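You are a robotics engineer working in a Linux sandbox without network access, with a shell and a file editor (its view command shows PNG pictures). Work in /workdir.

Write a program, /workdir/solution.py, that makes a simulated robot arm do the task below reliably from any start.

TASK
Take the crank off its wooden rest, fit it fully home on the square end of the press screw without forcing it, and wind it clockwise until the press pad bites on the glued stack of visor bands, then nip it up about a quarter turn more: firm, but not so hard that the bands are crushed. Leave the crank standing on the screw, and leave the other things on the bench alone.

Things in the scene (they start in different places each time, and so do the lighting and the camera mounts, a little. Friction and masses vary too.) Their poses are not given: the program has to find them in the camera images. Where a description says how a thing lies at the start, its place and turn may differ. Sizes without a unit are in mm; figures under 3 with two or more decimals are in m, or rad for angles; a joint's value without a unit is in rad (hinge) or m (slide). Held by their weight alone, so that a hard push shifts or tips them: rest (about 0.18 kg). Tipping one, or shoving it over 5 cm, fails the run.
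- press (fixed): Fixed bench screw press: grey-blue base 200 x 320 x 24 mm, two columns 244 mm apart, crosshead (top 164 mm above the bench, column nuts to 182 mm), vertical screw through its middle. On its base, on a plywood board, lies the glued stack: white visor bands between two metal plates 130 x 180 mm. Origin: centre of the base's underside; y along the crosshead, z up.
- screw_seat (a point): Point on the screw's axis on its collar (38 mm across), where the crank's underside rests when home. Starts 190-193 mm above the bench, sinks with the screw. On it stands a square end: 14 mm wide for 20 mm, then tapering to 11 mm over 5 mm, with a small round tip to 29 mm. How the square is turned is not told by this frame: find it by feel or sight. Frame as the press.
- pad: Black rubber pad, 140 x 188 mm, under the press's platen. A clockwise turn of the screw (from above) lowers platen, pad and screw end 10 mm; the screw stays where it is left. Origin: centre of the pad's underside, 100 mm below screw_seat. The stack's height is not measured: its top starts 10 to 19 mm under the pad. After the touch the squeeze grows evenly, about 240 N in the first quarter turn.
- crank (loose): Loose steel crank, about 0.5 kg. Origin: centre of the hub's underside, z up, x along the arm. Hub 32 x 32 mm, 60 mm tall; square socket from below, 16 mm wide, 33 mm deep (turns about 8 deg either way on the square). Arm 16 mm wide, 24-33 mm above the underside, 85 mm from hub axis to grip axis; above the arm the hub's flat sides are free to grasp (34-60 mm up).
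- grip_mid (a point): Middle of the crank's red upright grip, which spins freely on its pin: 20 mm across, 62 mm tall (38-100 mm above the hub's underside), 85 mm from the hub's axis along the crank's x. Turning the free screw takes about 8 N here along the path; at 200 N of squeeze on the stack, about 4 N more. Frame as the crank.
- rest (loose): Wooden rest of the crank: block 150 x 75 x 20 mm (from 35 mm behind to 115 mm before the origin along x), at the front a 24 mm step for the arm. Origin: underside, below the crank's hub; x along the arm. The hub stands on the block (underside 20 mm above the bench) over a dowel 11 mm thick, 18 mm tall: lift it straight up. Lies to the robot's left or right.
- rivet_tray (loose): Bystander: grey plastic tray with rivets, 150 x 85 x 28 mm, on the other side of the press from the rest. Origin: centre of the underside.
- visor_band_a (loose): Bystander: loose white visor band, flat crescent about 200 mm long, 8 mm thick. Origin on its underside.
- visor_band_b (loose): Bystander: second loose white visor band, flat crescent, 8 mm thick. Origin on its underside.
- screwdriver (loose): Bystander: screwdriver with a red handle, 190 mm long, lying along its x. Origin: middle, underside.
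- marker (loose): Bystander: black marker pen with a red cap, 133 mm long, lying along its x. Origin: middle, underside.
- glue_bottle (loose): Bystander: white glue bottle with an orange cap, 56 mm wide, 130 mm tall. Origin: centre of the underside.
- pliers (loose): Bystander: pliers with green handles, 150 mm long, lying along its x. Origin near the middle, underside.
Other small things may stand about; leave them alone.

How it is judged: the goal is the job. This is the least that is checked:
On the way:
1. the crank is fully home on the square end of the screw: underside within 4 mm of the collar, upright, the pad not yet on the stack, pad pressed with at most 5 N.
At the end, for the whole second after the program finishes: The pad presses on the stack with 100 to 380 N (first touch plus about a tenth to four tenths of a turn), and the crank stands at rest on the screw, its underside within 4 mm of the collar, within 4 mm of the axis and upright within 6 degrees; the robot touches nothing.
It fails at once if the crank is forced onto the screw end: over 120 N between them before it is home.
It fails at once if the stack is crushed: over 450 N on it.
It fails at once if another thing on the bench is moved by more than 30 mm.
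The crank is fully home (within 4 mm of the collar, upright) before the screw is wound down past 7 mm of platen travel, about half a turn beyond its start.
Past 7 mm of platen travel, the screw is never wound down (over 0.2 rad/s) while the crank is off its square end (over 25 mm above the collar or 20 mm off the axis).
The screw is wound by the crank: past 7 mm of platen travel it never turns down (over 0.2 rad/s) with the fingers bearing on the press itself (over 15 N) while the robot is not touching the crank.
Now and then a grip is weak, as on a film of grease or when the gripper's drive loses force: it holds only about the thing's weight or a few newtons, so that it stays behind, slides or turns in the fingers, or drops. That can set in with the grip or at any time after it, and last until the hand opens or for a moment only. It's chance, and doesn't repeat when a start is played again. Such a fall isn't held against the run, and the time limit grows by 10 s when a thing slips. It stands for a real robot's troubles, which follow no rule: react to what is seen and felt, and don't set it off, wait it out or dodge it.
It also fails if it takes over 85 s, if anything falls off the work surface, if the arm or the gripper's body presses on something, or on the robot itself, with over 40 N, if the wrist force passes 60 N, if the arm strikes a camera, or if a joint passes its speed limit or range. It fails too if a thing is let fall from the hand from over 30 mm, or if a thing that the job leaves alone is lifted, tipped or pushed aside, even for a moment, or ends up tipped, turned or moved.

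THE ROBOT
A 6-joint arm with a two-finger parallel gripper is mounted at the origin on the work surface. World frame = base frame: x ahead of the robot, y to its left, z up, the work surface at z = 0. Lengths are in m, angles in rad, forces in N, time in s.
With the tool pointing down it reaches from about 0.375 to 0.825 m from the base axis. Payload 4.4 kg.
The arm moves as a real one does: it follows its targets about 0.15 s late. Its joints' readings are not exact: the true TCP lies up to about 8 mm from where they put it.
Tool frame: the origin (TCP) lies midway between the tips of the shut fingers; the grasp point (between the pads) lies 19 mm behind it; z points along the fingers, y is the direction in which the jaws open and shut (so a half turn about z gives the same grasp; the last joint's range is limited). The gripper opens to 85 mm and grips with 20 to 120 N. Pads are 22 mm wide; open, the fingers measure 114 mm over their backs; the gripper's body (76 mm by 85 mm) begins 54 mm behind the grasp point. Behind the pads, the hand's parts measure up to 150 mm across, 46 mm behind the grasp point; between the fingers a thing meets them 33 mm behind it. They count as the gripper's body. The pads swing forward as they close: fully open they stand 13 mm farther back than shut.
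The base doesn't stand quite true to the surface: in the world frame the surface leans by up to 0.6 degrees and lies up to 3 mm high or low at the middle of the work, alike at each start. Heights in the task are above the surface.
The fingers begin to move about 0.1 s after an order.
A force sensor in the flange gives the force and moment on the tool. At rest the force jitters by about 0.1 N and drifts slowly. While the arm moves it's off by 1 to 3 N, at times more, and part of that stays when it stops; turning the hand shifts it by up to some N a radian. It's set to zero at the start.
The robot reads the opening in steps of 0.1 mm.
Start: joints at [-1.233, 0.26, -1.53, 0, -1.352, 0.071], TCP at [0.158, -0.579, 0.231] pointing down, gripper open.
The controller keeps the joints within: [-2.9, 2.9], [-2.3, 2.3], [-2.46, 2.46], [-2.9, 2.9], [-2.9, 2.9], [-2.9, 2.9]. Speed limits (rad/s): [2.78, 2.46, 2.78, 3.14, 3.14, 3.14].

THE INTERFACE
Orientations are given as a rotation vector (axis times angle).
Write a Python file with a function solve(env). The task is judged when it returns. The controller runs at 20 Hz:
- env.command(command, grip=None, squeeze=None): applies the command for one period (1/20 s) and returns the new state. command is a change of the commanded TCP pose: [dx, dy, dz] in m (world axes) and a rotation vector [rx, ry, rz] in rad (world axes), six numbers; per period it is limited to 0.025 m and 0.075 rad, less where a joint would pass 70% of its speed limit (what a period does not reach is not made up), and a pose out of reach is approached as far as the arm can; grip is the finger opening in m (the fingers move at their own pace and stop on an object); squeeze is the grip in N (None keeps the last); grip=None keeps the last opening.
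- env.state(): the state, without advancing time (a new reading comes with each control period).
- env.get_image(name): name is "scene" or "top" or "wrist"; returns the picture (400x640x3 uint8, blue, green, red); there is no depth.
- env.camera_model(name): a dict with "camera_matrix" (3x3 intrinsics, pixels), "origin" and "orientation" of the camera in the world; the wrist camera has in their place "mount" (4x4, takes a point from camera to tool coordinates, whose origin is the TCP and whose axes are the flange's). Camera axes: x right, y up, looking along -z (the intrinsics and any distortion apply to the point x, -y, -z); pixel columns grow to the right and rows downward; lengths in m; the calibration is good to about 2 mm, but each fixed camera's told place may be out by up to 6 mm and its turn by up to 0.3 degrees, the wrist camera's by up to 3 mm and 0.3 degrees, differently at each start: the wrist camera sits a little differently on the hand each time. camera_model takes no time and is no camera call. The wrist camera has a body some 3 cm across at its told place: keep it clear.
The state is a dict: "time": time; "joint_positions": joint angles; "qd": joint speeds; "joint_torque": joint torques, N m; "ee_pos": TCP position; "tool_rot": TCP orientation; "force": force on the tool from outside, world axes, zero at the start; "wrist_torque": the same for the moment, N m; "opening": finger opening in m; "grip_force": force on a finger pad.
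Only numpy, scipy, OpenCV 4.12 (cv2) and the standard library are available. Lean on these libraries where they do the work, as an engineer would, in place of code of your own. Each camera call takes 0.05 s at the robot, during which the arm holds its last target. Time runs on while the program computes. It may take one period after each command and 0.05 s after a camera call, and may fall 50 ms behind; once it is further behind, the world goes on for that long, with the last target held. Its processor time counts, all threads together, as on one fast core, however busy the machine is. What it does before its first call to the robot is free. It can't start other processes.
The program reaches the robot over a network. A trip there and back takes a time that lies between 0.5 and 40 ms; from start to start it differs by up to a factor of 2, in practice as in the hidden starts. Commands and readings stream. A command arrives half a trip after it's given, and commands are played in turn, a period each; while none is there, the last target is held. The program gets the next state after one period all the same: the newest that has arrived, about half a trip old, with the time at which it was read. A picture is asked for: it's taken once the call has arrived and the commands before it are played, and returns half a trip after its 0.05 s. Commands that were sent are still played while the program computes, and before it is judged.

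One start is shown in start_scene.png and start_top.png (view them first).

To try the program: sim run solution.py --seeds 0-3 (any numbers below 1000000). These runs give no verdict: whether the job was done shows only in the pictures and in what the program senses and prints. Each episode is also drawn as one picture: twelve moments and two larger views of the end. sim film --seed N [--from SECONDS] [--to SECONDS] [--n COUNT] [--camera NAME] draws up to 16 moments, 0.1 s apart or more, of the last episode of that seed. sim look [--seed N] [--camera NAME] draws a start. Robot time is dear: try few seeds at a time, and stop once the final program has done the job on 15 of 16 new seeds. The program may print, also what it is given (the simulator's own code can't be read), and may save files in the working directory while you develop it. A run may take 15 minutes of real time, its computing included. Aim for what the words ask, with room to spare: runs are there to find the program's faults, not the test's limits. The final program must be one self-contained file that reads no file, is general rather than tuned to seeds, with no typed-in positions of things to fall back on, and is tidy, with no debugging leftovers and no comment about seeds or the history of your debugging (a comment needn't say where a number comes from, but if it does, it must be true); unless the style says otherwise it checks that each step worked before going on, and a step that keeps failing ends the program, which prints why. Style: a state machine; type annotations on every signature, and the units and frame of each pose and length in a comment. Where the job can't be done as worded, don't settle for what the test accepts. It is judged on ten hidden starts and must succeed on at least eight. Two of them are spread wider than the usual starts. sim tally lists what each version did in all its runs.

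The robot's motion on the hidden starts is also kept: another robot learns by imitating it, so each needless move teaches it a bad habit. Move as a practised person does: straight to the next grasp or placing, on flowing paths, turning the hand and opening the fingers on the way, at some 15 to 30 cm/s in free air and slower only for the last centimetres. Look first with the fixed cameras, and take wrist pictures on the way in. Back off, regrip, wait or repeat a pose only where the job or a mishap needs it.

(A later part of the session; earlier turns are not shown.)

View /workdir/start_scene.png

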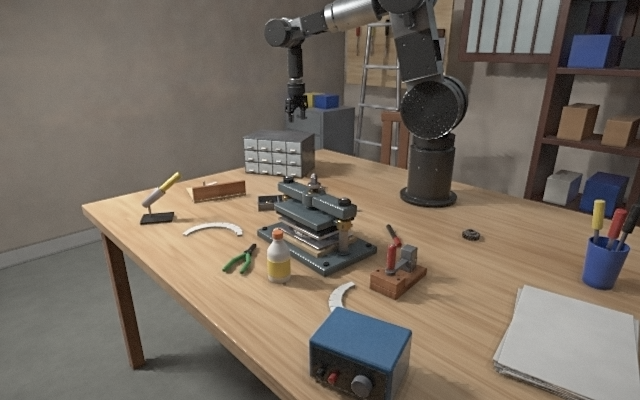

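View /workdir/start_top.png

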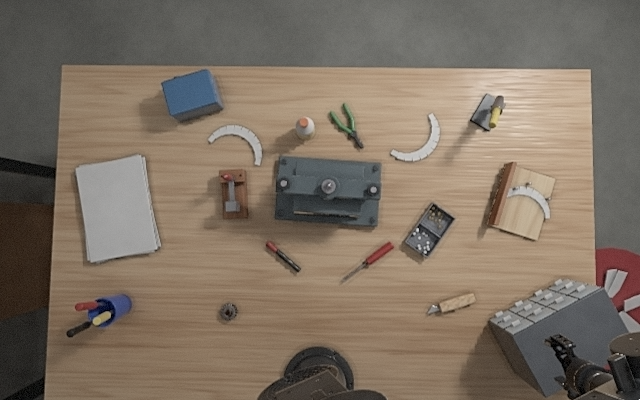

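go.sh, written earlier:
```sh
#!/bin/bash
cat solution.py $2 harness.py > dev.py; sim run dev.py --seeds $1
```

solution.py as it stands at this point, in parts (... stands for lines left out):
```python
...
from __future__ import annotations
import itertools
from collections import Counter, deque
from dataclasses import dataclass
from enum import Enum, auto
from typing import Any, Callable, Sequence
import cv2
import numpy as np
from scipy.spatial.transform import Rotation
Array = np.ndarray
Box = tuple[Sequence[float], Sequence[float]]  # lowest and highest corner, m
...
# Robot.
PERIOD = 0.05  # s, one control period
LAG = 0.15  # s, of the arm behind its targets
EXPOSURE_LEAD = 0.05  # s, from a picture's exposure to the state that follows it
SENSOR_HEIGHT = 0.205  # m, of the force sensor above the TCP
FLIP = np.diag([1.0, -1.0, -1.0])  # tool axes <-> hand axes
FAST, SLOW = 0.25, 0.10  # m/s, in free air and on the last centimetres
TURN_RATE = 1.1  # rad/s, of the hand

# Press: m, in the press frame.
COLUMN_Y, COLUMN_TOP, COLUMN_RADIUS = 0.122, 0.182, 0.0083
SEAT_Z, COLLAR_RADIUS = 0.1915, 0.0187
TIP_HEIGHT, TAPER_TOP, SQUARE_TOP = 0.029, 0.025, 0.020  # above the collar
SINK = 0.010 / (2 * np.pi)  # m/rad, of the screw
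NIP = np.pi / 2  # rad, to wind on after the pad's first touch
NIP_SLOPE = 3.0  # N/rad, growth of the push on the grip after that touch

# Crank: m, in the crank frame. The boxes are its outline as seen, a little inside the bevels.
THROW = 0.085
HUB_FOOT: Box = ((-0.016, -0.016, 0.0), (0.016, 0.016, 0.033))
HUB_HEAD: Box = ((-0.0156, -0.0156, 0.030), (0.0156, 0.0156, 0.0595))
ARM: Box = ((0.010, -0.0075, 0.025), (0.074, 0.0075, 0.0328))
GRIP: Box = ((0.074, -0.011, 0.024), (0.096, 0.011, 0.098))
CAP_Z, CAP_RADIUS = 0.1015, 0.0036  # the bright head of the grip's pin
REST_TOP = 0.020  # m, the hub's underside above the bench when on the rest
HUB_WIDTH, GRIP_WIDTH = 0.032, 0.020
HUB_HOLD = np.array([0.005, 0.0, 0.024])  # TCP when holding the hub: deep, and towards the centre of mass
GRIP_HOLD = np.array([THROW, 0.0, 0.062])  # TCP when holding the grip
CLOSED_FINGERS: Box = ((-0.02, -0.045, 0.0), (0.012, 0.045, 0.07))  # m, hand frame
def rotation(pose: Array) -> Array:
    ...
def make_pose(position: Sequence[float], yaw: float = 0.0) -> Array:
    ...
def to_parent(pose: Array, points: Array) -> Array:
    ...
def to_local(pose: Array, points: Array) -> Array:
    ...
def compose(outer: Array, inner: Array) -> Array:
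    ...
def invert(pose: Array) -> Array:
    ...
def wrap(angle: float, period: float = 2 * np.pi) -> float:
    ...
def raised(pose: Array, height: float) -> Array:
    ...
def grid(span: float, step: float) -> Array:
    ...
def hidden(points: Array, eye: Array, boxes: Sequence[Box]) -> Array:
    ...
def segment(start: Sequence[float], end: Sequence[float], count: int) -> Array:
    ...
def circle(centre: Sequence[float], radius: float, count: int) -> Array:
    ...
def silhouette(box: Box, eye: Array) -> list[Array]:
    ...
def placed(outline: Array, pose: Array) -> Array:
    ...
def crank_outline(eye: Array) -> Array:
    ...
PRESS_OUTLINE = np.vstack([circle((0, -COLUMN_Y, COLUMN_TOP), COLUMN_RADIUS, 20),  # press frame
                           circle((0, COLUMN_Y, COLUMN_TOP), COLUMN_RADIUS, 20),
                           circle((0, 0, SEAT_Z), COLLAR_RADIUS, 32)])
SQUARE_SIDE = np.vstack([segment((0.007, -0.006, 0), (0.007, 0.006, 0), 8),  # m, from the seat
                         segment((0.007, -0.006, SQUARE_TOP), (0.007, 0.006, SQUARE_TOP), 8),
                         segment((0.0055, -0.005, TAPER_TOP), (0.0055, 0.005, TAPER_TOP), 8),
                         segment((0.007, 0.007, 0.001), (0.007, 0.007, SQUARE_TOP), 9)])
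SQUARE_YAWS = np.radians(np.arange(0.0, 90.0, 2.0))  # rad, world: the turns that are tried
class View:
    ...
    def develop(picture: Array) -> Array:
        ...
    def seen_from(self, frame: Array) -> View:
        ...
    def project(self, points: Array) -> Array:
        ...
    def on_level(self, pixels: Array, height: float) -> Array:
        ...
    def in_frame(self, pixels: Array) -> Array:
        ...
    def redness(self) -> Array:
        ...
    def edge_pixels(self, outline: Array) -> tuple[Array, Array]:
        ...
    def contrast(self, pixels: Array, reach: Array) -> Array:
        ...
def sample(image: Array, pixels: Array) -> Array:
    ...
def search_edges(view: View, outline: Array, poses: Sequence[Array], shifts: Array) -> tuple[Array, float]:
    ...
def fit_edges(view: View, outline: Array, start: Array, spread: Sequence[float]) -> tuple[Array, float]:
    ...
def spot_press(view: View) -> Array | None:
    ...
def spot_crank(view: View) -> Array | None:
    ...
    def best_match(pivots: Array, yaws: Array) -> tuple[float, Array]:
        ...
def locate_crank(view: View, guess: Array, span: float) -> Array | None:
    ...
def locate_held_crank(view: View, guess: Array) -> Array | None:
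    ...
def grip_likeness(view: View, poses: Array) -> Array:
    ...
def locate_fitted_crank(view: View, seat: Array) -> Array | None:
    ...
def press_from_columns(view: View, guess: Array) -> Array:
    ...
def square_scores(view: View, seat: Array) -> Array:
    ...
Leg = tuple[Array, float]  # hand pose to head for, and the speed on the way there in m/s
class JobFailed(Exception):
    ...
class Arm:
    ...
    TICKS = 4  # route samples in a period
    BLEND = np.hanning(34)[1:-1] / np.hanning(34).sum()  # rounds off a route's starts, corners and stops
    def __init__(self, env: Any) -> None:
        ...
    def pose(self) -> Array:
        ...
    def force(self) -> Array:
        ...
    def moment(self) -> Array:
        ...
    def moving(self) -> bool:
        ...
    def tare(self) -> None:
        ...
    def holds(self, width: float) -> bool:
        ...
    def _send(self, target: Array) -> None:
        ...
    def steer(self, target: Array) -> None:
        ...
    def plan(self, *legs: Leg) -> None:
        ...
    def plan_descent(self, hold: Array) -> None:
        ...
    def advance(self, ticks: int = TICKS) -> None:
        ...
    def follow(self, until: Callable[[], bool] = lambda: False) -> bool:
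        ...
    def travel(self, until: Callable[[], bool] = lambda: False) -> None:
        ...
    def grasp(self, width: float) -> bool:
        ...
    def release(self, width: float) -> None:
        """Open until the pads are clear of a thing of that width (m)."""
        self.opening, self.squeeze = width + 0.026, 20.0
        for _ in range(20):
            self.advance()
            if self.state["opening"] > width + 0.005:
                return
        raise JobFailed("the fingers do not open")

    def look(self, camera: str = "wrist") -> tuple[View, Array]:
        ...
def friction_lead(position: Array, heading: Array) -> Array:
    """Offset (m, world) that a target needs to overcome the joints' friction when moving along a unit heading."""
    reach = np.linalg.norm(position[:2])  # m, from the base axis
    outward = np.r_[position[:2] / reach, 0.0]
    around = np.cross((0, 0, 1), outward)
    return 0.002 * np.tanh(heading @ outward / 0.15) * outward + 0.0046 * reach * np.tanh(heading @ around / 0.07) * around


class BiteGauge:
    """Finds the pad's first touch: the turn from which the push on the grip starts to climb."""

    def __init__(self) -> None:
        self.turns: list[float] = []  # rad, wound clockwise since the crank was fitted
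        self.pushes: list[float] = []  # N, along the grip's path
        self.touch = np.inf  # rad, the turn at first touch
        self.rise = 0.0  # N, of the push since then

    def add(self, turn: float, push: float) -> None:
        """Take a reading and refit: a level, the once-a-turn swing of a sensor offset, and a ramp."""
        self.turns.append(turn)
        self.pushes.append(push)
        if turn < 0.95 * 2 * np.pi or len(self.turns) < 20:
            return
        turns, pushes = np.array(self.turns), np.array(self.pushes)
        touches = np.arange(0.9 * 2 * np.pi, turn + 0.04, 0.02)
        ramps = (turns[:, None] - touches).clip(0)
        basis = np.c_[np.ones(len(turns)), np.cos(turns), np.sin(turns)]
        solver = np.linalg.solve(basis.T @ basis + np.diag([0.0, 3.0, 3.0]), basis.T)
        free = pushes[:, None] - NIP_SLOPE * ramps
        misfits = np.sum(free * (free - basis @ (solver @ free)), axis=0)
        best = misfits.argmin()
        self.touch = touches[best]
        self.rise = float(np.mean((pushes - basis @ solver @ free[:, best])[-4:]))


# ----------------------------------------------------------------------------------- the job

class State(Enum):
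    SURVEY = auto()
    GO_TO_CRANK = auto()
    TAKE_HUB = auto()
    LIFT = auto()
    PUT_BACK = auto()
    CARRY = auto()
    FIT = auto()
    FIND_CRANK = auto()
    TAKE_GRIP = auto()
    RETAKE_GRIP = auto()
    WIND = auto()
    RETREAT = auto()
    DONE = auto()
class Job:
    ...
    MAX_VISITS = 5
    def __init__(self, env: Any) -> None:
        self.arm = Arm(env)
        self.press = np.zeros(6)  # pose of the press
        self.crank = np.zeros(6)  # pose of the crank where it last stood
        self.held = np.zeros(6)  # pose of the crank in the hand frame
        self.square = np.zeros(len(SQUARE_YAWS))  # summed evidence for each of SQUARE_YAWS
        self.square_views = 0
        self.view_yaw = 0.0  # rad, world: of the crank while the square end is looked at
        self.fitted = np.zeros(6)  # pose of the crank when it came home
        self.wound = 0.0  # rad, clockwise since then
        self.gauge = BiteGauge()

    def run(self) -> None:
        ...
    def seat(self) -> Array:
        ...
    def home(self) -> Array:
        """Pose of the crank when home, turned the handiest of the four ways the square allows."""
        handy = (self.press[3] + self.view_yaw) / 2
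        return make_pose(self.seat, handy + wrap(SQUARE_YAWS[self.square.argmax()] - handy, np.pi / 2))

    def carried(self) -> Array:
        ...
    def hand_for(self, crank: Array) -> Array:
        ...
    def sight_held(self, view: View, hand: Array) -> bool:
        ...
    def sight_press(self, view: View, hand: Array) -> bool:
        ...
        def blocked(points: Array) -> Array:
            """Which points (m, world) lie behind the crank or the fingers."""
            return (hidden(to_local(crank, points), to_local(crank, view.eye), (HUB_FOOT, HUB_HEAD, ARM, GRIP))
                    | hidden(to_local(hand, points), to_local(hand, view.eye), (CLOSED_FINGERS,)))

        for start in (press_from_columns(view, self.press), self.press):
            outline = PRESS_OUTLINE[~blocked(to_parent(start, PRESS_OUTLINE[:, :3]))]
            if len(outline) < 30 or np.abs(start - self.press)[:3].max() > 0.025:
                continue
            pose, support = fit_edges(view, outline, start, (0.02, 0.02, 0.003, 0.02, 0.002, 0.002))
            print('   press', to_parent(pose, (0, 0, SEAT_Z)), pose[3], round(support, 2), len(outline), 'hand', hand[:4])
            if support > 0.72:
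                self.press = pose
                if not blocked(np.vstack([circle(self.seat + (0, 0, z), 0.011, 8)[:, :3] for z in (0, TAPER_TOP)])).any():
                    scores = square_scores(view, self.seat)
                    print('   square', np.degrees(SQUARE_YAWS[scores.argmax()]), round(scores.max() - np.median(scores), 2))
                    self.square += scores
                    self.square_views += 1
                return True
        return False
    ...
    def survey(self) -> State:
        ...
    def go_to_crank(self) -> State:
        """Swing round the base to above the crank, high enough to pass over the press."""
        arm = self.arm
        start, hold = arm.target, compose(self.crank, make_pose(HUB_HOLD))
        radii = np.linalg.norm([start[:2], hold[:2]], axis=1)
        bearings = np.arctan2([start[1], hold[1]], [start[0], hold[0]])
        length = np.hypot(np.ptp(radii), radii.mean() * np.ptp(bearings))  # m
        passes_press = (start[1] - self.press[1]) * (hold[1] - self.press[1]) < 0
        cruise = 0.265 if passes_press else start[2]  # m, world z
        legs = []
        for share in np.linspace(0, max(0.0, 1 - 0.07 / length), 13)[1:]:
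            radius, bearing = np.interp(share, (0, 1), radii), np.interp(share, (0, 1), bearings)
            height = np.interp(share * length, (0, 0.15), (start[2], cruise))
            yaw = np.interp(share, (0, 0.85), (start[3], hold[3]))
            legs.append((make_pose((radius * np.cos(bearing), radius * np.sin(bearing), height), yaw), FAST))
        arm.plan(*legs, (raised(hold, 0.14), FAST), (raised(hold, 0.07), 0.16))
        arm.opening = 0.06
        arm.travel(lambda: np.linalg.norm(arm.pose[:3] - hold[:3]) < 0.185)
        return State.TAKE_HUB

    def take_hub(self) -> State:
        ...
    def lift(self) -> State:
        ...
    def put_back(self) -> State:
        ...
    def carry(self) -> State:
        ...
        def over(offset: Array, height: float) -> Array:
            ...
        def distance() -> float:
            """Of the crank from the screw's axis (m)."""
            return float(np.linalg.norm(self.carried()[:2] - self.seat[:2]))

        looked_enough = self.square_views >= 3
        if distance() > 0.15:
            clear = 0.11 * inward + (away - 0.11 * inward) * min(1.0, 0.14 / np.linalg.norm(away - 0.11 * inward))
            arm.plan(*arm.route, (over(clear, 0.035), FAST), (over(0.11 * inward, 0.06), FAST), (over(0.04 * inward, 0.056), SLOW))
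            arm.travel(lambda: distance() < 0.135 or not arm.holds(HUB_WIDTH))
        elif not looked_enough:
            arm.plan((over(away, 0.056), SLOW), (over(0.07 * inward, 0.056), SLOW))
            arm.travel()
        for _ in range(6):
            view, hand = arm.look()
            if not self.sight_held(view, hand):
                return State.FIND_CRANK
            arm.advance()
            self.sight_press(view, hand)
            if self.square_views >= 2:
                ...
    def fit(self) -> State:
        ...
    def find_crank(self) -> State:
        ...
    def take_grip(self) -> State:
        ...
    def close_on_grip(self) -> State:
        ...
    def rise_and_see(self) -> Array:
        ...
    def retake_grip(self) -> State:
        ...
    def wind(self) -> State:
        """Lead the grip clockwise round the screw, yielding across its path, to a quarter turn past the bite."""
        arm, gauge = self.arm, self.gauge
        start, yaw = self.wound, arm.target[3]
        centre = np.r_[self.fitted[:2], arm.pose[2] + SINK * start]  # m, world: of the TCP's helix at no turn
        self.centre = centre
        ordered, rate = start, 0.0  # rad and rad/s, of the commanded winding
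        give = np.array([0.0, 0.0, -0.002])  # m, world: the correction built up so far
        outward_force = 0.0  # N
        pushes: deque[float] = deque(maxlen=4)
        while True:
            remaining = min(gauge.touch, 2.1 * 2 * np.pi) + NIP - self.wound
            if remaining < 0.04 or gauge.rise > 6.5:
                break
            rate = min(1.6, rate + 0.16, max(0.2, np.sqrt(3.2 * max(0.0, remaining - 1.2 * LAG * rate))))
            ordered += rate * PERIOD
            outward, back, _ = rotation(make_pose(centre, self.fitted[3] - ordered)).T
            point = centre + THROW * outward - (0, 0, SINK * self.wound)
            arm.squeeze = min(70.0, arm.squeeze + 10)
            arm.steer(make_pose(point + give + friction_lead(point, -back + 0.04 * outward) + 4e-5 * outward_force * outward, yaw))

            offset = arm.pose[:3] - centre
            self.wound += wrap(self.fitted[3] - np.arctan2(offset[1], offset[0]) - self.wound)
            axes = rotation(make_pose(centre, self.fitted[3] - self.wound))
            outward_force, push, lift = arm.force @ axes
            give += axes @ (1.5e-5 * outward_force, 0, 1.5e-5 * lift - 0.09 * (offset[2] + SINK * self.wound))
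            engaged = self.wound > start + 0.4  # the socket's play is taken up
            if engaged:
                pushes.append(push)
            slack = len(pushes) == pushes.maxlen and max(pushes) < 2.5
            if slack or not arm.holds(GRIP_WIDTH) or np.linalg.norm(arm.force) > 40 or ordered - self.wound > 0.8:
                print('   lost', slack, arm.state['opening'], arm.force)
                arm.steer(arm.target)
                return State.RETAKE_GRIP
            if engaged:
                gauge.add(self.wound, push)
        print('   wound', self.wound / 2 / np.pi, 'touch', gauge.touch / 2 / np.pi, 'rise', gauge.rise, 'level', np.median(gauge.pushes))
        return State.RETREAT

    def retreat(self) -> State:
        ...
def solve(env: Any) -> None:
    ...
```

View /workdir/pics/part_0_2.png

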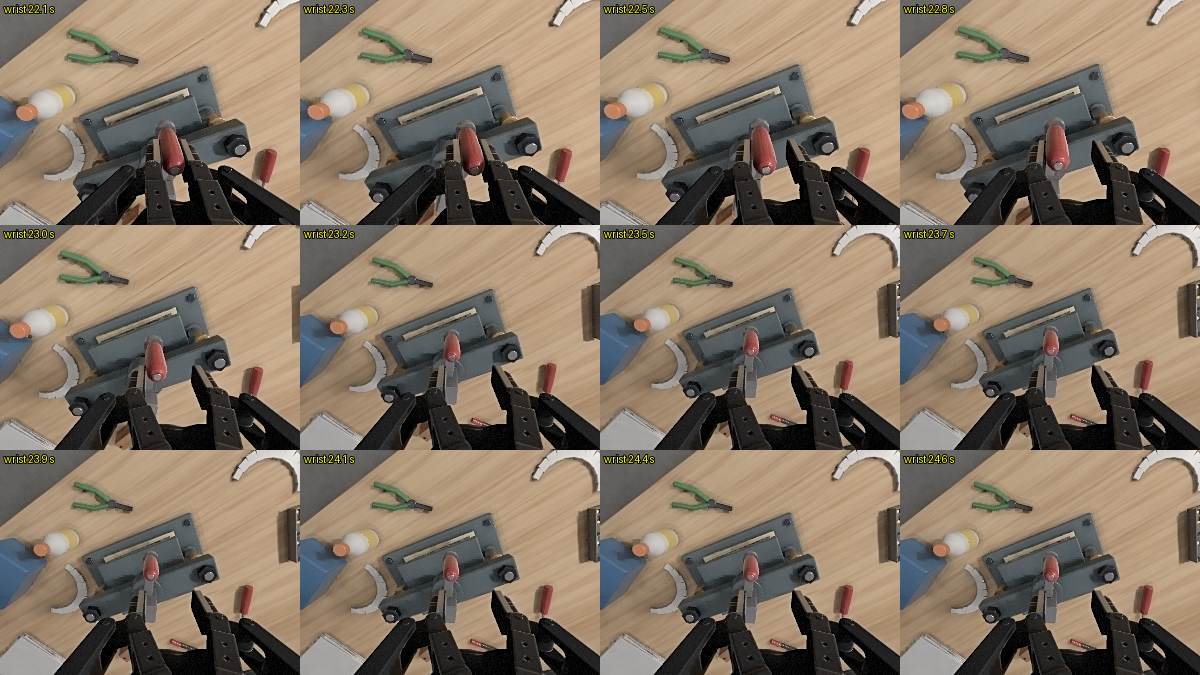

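```bash
cd /workdir; python3 - <<'E'
s=open('solution.py').read()
i=s.index("class BiteGauge");j=s.index("# ----------------------------------------------------------------------------------- the job")
s=s[:i]+'''class BiteGauge:
    """Finds the pad's first touch: the turn from which the push on the grip starts to climb."""

    def __init__(self) -> None:
        self.turns: list[float] = []  # rad, wound clockwise since the crank was fitted
        self.pushes: list[float] = []  # N, along the grip's path
        self.touch = LATEST_TOUCH  # rad, the turn at first touch
        self.slope = NIP_SLOPE  # N/rad, of the push after it
        self.rise = 0.0  # N, of the push by now

    @property
    def goal(self) -> float:
        """The turn to stop at (rad): a quarter past the touch, a little less if the push climbs steeply."""
        return self.touch + NIP * min(1.0, np.sqrt(NIP_SLOPE / self.slope))

    def add(self, turn: float, push: float) -> None:
        """Take a reading and refit: a level, the once-a-turn swing of a sensor offset, and a ramp."""
        self.turns.append(turn)
        self.pushes.append(push)
        if turn < EARLIEST_TOUCH or len(self.turns) < 20:
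            return
        turns, pushes = np.array(self.turns), np.array(self.pushes)
        touches = np.arange(EARLIEST_TOUCH, min(turn + 0.04, LATEST_TOUCH), 0.02)
        ramps = (turns[:, None] - touches).clip(0)
        basis = np.c_[np.ones(len(turns)), np.cos(turns), np.sin(turns)]
        solver = np.linalg.solve(basis.T @ basis + np.diag([0.0, 3.0, 3.0]), basis.T)
        bare_ramps = ramps - basis @ (solver @ ramps)
        prior = 0.5  # rad^2, the weight of the expected slope
        slopes = np.clip((pushes @ bare_ramps + prior * NIP_SLOPE) / (np.sum(ramps * bare_ramps, axis=0) + prior), 2.3, 7.0)
        free = pushes[:, None] - slopes * ramps
        levels = basis @ (solver @ free)
        best = np.argmin(np.sum(free * (free - levels), axis=0) + prior * (slopes - NIP_SLOPE) ** 2)
        self.touch, self.slope = touches[best], slopes[best]
        self.rise = float(np.mean((pushes - levels[:, best])[-4:]))


'''+s[j:]
s=s.replace("NIP = np.pi / 2 ","EARLIEST_TOUCH, LATEST_TOUCH = 0.9 * 2 * np.pi, 2.05 * 2 * np.pi  # rad of winding until the pad meets the stack\nNIP = np.pi / 2 ")
s=s.replace("remaining = min(gauge.touch, 2.1 * 2 * np.pi) + NIP - self.wound","remaining = gauge.goal - self.wound")
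s=s.replace("'rise', gauge.rise,","'rise', gauge.rise, 'slope', gauge.slope,")
s=s.replace('''        self.opening, self.squeeze = width + 0.026, 20.0
        for _ in range(20):
            self.advance()
            if self.state["opening"] > width + 0.005:''','''        self.opening, self.squeeze = OPEN, 20.0
        for _ in range(20):
            self.advance()
            if self.state["opening"] > width + 0.005:''')
s=s.replace("TURN_RATE = 1.1","OPEN = 0.064  # m, the fingers' opening between grasps\nTURN_RATE = 1.1")
s=s.replace("arm.opening = 0.06\n","arm.opening = OPEN\n")
s=s.replace("        self.view_yaw = 0.0  # rad, world: of the crank while the square end is looked at\n","        self.fit_yaw = 0.0  # rad, world: the handiest of the four ways the crank fits the square end\n")
s=s.replace('''        """Pose of the crank when home, turned the handiest of the four ways the square allows."""
        handy = (self.press[3] + self.view_yaw) / 2
        return make_pose(self.seat, handy + wrap(SQUARE_YAWS[self.square.argmax()] - handy, np.pi / 2))''','''        """Pose of the crank when home."""
        return make_pose(self.seat, self.fit_yaw)''')
s=s.replace('''                    self.square_views += 1
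''','''                    self.square_views += 1
                    self.fit_yaw += wrap(SQUARE_YAWS[self.square.argmax()] - self.fit_yaw, np.pi / 2)
''')
s=s.replace("self.view_yaw","view_yaw")
s=s.replace("        inward = np.array([np.cos(view_yaw","        if not self.square_views:\n            self.fit_yaw = (self.press[3] + view_yaw) / 2\n        inward = np.array([np.cos(view_yaw")
s=s.replace("distance() < 0.135","distance() < 0.115").replace("if self.square_views >= 2:","if self.square_views:")
open('solution.py','w').write(s)
E
./go.sh 3-6
```

```text
seed 3: ran (22.67 s)
  peaks (forces smoothed over 0.04 s; joint_speed as a share of its limit): {'wrist_N': 32.41, 'joint_speed': 0.18}
  printed:
      0.0 s  SURVEY
      0.1 s  GO_TO_CRANK
      4.8 s  TAKE_HUB
       crank [ 0.4228  0.309   0.025   0.3352 -0.0001  0.001 ]
       crank [ 0.4228  0.3095  0.0241  0.3265  0.0006 -0.0007]
      6.4 s  LIFT
       held [-0.0072  0.     -0.025  -0.0161  0.022  -0.0005]
      7.1 s  CARRY
       held [-0.0067  0.0002 -0.0245 -0.0152  0.0176 -0.0002]
       press [ 0.5339 -0.007   0.1954] -0.12351192540866278 0.97 72 hand [0.5078 0.081  0.2805 0.142 ]
       square 14.0 0.18
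       held [-0.0071  0.0001 -0.0248 -0.0175  0.021  -0.0013]
       press [ 0.5341 -0.006   0.1964] -0.12339459599203305 0.96 72 hand [0.5149 0.0583 0.2748 0.1418]
       square 14.0 0.23
       held [-0.0074  0.0001 -0.025  -0.02    0.024  -0.0024]
       press [ 0.5344 -0.0058  0.1965] -0.12204918981001717 0.96 72 hand [0.5224 0.0362 0.2735 0.1478]
       square 18.0 0.18
       held [-0.0077  0.     -0.0253 -0.0204  0.026  -0.0024]
       press [ 0.5347 -0.0053  0.1973] -0.12319773005690826 0.98 52 hand [ 0.541  -0.0042  0.2673  0.2606]
      9.9 s  FIT
       stop gap -0.0032360534009208963 F [-5.6856  0.5902 23.6299] give [-0.0019 -0.0005  0.    ] twist 0.0 stalled 2 err [-0.0016 -0.0009]
       held [-0.008  -0.0001 -0.0254 -0.0212  0.0298 -0.0021]
       fitted [-0.0019 -0.0011 -0.0034 -0.0013  0.0286 -0.0023]
     12.3 s  TAKE_GRIP
     14.0 s  WIND
       wound 1.3900423269036706 touch 1.1832957987035677 rise 5.118470418800362 slope 4.267072551214931 level 8.989810665407319
     20.1 s  RETREAT
       on screw [ 0.0018 -0.0004  0.0016] -0.1231820276341331
    Nipped 0.19 turn past first touch
    LOG d/r_8673207.pkl
seed 4: ran (23.38 s)
  peaks (forces smoothed over 0.04 s; joint_speed as a share of its limit): {'wrist_N': 28.09, 'joint_speed': 0.19}
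  printed:
      0.0 s  SURVEY
      0.1 s  GO_TO_CRANK
      4.5 s  TAKE_HUB
       crank [ 0.5612  0.2298  0.022   0.0221  0.     -0.0008]
       crank [ 0.5611  0.2294  0.0218  0.0228  0.0013 -0.0016]
      6.1 s  LIFT
       held [-0.0068  0.0002 -0.0258 -0.0121  0.0199 -0.0009]
      6.8 s  CARRY
       held [-0.0067  0.0002 -0.0258 -0.0127  0.0199 -0.0001]
       press [ 0.5471 -0.0172  0.1925] -0.09124761265837507 0.92 72 hand [ 0.559   0.0834  0.2827 -0.26  ]
       square 50.0 0.26
       held [-0.0071  0.0002 -0.0259 -0.0134  0.0233 -0.0003]
       press [ 0.5474 -0.0172  0.1932] -0.0910571087030213 0.9 72 hand [ 0.5546  0.0603  0.2762 -0.2552]
       square 50.0 0.2
       held [-0.0072  0.0002 -0.026  -0.014   0.0243 -0.0001]
       press [ 0.5474 -0.0172  0.1933] -0.09435148355630171 0.96 72 hand [ 0.5522  0.0372  0.274  -0.2721]
       square 50.0 0.17
       held [-0.0059  0.0005 -0.025  -0.0105  0.0132  0.0001]
       press [ 0.5482 -0.0171  0.1942] -0.09089956823579091 0.98 51 hand [ 0.5525 -0.0215  0.268  -0.6673]
      9.4 s  FIT
       stop gap -0.001417831928616331 F [-2.1506 -1.2094 22.7304] give [-0.0005  0.0004  0.    ] twist 0.0 stalled 0 err [-0.0001 -0.0001]
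       held [-0.0061  0.0001 -0.0253 -0.0103  0.0163 -0.0024]
       fitted [-0.0005 -0.0002 -0.0017  0.0005  0.0142 -0.002 ]
     11.5 s  TAKE_GRIP
     13.2 s  WIND
       wound 1.7918059592578044 touch 1.5970986507424867 rise 6.003957765259115 slope 4.822885402641372 level 8.9277509384108
     20.9 s  RETREAT
       on screw [ 0.0002 -0.0001  0.0006] -0.2011295782351521
    Nipped 0.16 turn past first touch
    LOG d/r_8674707.pkl
seed 5: ran (19.5 s, 0.09 s of it while the program computed)
  peaks (forces smoothed over 0.04 s; joint_speed as a share of its limit): {'wrist_N': 35.74, 'joint_speed': 0.3}
  printed:
      0.0 s  SURVEY
      0.1 s  GO_TO_CRANK
      4.9 s  TAKE_HUB
       crank [ 0.4157  0.3633  0.0223  0.173  -0.0002 -0.0002]
       crank [ 0.4157  0.363   0.0217  0.1738  0.0003 -0.0006]
      6.6 s  LIFT
       held [-0.0055 -0.0002 -0.024  -0.      0.007   0.0035]
      7.3 s  CARRY
       held [-0.0065 -0.0004 -0.0246  0.0021  0.0153  0.0064]
       press [ 0.152  -0.7607  0.174 ] 0.34783874682578614 0.19 72 hand [ 0.1344 -0.6474  0.2788  0.1388]
       press [ 0.1559 -0.7436  0.1945] 0.4443997586918433 0.13 70 hand [ 0.1344 -0.6474  0.2788  0.1388]
       held [-0.0065 -0.0003 -0.0247  0.0029  0.0161  0.0078]
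       press [ 0.1628 -0.7455  0.1916] 0.4363072810634408 0.04 72 hand [ 0.1397 -0.6684  0.2787  0.1393]
       held [-0.0065 -0.0004 -0.0246  0.0049  0.0161  0.0096]
       press [ 0.137  -0.7523  0.1677] 0.6338614627262678 0.37 52 hand [ 0.1457 -0.6905  0.2797  0.1389]
       press [ 0.1674 -0.7464  0.1916] 0.436769022011982 0.03 72 hand [ 0.1457 -0.6905  0.2797  0.1389]
       held [-0.0065 -0.0003 -0.0246  0.0058  0.0161  0.0106]
       press [ 0.166  -0.7308  0.2008] 0.44274343864827664 0.16 58 hand [ 0.1497 -0.7044  0.2748  0.1362]
       press [ 0.1647 -0.7381  0.1915] 0.44715974627084765 0.14 64 hand [ 0.1497 -0.7044  0.2748  0.1362]
       held [-0.0065 -0.0003 -0.0247  0.006   0.0163  0.0111]
       press [ 0.1663 -0.7304  0.2   ] 0.444391310097938 0.09 58 hand [ 0.1507 -0.7047  0.2721  0.1365]
       press [ 0.1663 -0.7391  0.1897] 0.4440703375644747 0.15 66 hand [ 0.1507 -0.7047  0.2721  0.1365]
       held [-0.0065 -0.0003 -0.0246  0.0062  0.0161  0.0112]
       press [ 0.1667 -0.7295  0.2009] 0.44444272015897407 0.1 58 hand [ 0.1511 -0.7044  0.2721  0.1368]
       press [ 0.1552 -0.7433  0.1921] 0.43574988172308504 0.09 66 hand [ 0.1511 -0.7044  0.2721  0.1368]
     13.0 s  CARRY
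       held [-0.0066 -0.0003 -0.0246  0.0061  0.0164  0.0113]
       press [ 0.1677 -0.748   0.1917] 0.43673024806103866 0.06 72 hand [ 0.1422 -0.6777  0.2768  0.1763]
       held [-0.0066 -0.0003 -0.0247  0.0062  0.0165  0.0113]
       press [ 0.171  -0.7474  0.1916] 0.4371149626733541 0.06 72 hand [ 0.1407 -0.6784  0.2781  0.1746]
       held [-0.0066 -0.0003 -0.0247  0.0063  0.0166  0.0115]
       press [ 0.1645 -0.749   0.1917] 0.43631523011952145 0.06 72 hand [ 0.14   -0.6787  0.2767  0.1738]
       held [-0.0066 -0.0003 -0.0247  0.0063  0.0168  0.0116]
       press [ 0.1637 -0.748   0.1917] 0.4362817205994948 0.07 72 hand [ 0.1398 -0.6786  0.2745  0.1735]
       held [-0.0067 -0.0003 -0.0248  0.0052  0.0173  0.0111]
       press [ 0.163  -0.7469  0.1916] 0.43626694147285866 0.06 72 hand [ 0.1397 -0.678   0.2726  0.1735]
       held [-0.0066 -0.0003 -0.0247  0.0048  0.0167  0.0107]
       press [ 0.1629 -0.7463  0.1916] 0.43627906451720677 0.07 72 hand [ 0.1399 -0.6776  0.272   0.1734]
     14.5 s  CARRY
       held [-0.0066 -0.0003 -0.0248  0.004   0.0169  0.0102]
       press [ 0.1625 -0.7463  0.1916] 0.4362345047535043 0.07 72 hand [ 0.1399 -0.6776  0.272   0.1731]
       held [-0.0066 -0.0003 -0.0247  0.0048  0.0167  0.0103]
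       press [ 0.1627 -0.7463  0.1916] 0.43626056847830524 0.07 72 hand [ 0.1399 -0.6776  0.272   0.1716]
       held [-0.0066 -0.0003 -0.0247  0.0045  0.0165  0.0101]
       press [ 0.1624 -0.7465  0.1916] 0.436213990051821 0.06 72 hand [ 0.1399 -0.6776  0.272   0.1708]
       held [-0.0066 -0.0003 -0.0247  0.0045  0.0165  0.01  ]
       press [ 0.1641 -0.7462  0.1916] 0.4364191314533725 0.07 72 hand [ 0.1399 -0.6776  0.272   0.1704]
       held [-0.0066 -0.0003 -0.0247  0.004   0.0167  0.0099]
       press [ 0.1625 -0.7465  0.1916] 0.4362272332806396 0.06 72 hand [ 0.1399 -0.6776  0.272   0.1702]
       held [-0.0066 -0.0003 -0.0247  0.0042  0.0166  0.0099]
       press [ 0.1637 -0.7463  0.1916] 0.4363666964120798 0.06 72 hand [ 0.1399 -0.6776  0.272   0.17  ]
     15.7 s  CARRY
       held [-0.0066 -0.0003 -0.0247  0.0042  0.0165  0.0098]
       press [ 0.1634 -0.7463  0.1916] 0.43633207823924613 0.06 72 hand [ 0.1399 -0.6776  0.272   0.1699]
       held [-0.0066 -0.0003 -0.0247  0.0045  0.0165  0.01  ]
       press [ 0.1638 -0.7464  0.1916] 0.4363743026648896 0.07 72 hand [ 0.1399 -0.6776  0.272   0.1699]
       held [-0.0066 -0.0003 -0.0247  0.0043  0.0168  0.0099]
       press [ 0.1636 -0.7459  0.1916] 0.4363855312311971 0.06 72 hand [ 0.1399 -0.6776  0.272   0.1699]
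       held [-0.0066 -0.0003 -0.0247  0.0047  0.017   0.0103]
       press [ 0.1635 -0.7463  0.1916] 0.43635138033169774 0.07 72 hand [ 0.1399 -0.6776  0.272   0.1699]
       held [-0.0066 -0.0003 -0.0247  0.0042  0.0168  0.0101]
       press [ 0.1638 -0.7462  0.1916] 0.4363866185011346 0.06 72 hand [ 0.1399 -0.6776  0.272   0.1699]
       held [-0.0066 -0.0003 -0.0247  0.0046  0.017   0.0103]
       press [ 0.1628 -0.7462  0.1916] 0.4362730163704336 0.06 72 hand [ 0.1399 -0.6776  0.272   0.1699]
     16.9 s  CARRY
       held [-0.0066 -0.0003 -0.0247  0.0041  0.0168  0.01  ]
       press [ 0.1625 -0.7464  0.1916] 0.43623073581329175 0.06 72 hand [ 0.1399 -0.6776  0.272   0.1699]
       held [-0.0066 -0.0003 -0.0247  0.0044  0.0167  0.0101]
       press [ 0.1633 -0.7463  0.1916] 0.43632265735629366 0.06 72 hand [ 0.1399 -0.6776  0.272   0.1699]
       held [-0.0066 -0.0003 -0.0247  0.0048  0.0166  0.0102]
       press [ 0.1629 -0.7463  0.1916] 0.4362808651960174 0.06 72 hand [ 0.1399 -0.6776  0.272   0.1699]
       held [-0.0066 -0.0003 -0.0247  0.0049  0.0169  0.0103]
       press [ 0.1635 -0.7466  0.1916] 0.436330570513617 0.06 72 hand [ 0.1399 -0.6776  0.2721  0.1699]
       held [-0.0066 -0.0003 -0.0247  0.0052  0.0164  0.0105]
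       press [ 0.1631 -0.7469  0.1916] 0.43627192779536067 0.06 72 hand [ 0.1399 -0.6777  0.2725  0.1699]
       held [-0.0066 -0.0003 -0.0247  0.005   0.0167  0.0106]
       press [ 0.1638 -0.747   0.1916] 0.43634951307444164 0.07 72 hand [ 0.1399 -0.6777  0.2731  0.1699]
    Stopped: CARRY keeps failing
    LOG d/r_8667440.pkl
seed 6: ran (24.5 s, 0.05 s of it while the program computed)
  peaks (forces smoothed over 0.04 s; joint_speed as a share of its limit): {'wrist_N': 35.85, 'joint_speed': 0.37}
  printed:
      0.0 s  SURVEY
      0.1 s  GO_TO_CRANK
      5.4 s  TAKE_HUB
       crank [ 0.3988  0.4118  0.0258 -0.6144  0.0004  0.0011]
       crank [ 0.3997  0.4116  0.0292 -0.6191  0.0005  0.0015]
      6.9 s  LIFT
       held [-0.0077 -0.0007 -0.0278 -0.0046  0.0569 -0.0008]
      7.6 s  CARRY
       held [-0.0082 -0.0011 -0.0285 -0.0062  0.0643 -0.0044]
       press [ 0.5233 -0.0204  0.1963] -0.05453121661110707 0.93 72 hand [0.5018 0.0724 0.2843 0.0662]
       square 84.0 0.19
       held [-0.0084 -0.0012 -0.0286 -0.009   0.0658 -0.0069]
       press [ 0.5239 -0.0216  0.1968] -0.05504295719155843 0.99 72 hand [0.5069 0.0506 0.2796 0.0692]
       square 88.0 0.22
       held [-0.0084 -0.0012 -0.0286 -0.0104  0.0664 -0.0088]
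       press [ 0.5243 -0.0215  0.1973] -0.05746806934299982 0.97 72 hand [0.5125 0.0289 0.2763 0.0584]
       square 84.0 0.21
       held [-0.0081 -0.0011 -0.0284 -0.0096  0.0631 -0.0081]
       press [ 0.5245 -0.0202  0.1981] -0.05356482939269838 0.96 50 hand [ 0.5309 -0.0188  0.2721 -0.0853]
     10.8 s  FIT
       stop gap -0.0025867181255816996 F [-0.7981 -4.5752 16.1669] give [-0.     -0.0003  0.    ] twist 0.0 stalled 0 err [ 0.0004 -0.0005]
       held [-0.0086 -0.0012 -0.0285 -0.0104  0.0705 -0.009 ]
       fitted [ 0.     -0.0006 -0.0028 -0.0007  0.0053 -0.0087]
     13.0 s  TAKE_GRIP
     14.6 s  WIND
       wound 1.680241270389521 touch 1.4602253996834598 rise 5.286030389099091 slope 3.69480629106335 level 8.907076815699245
     22.0 s  RETREAT
       on screw [-0.001  -0.0009  0.0012] -0.11669668700226055
    Nipped 0.20 turn past first touch
    LOG d/r_8678756.pkl
seed 3 drawn, picture: /workdir/pics/film_14_3.png
seed 4 drawn, picture: /workdir/pics/film_14_4.png
seed 5 drawn, picture: /workdir/pics/film_14_5.png
seed 6 drawn, picture: /workdir/pics/film_14_6.png
4 run
```

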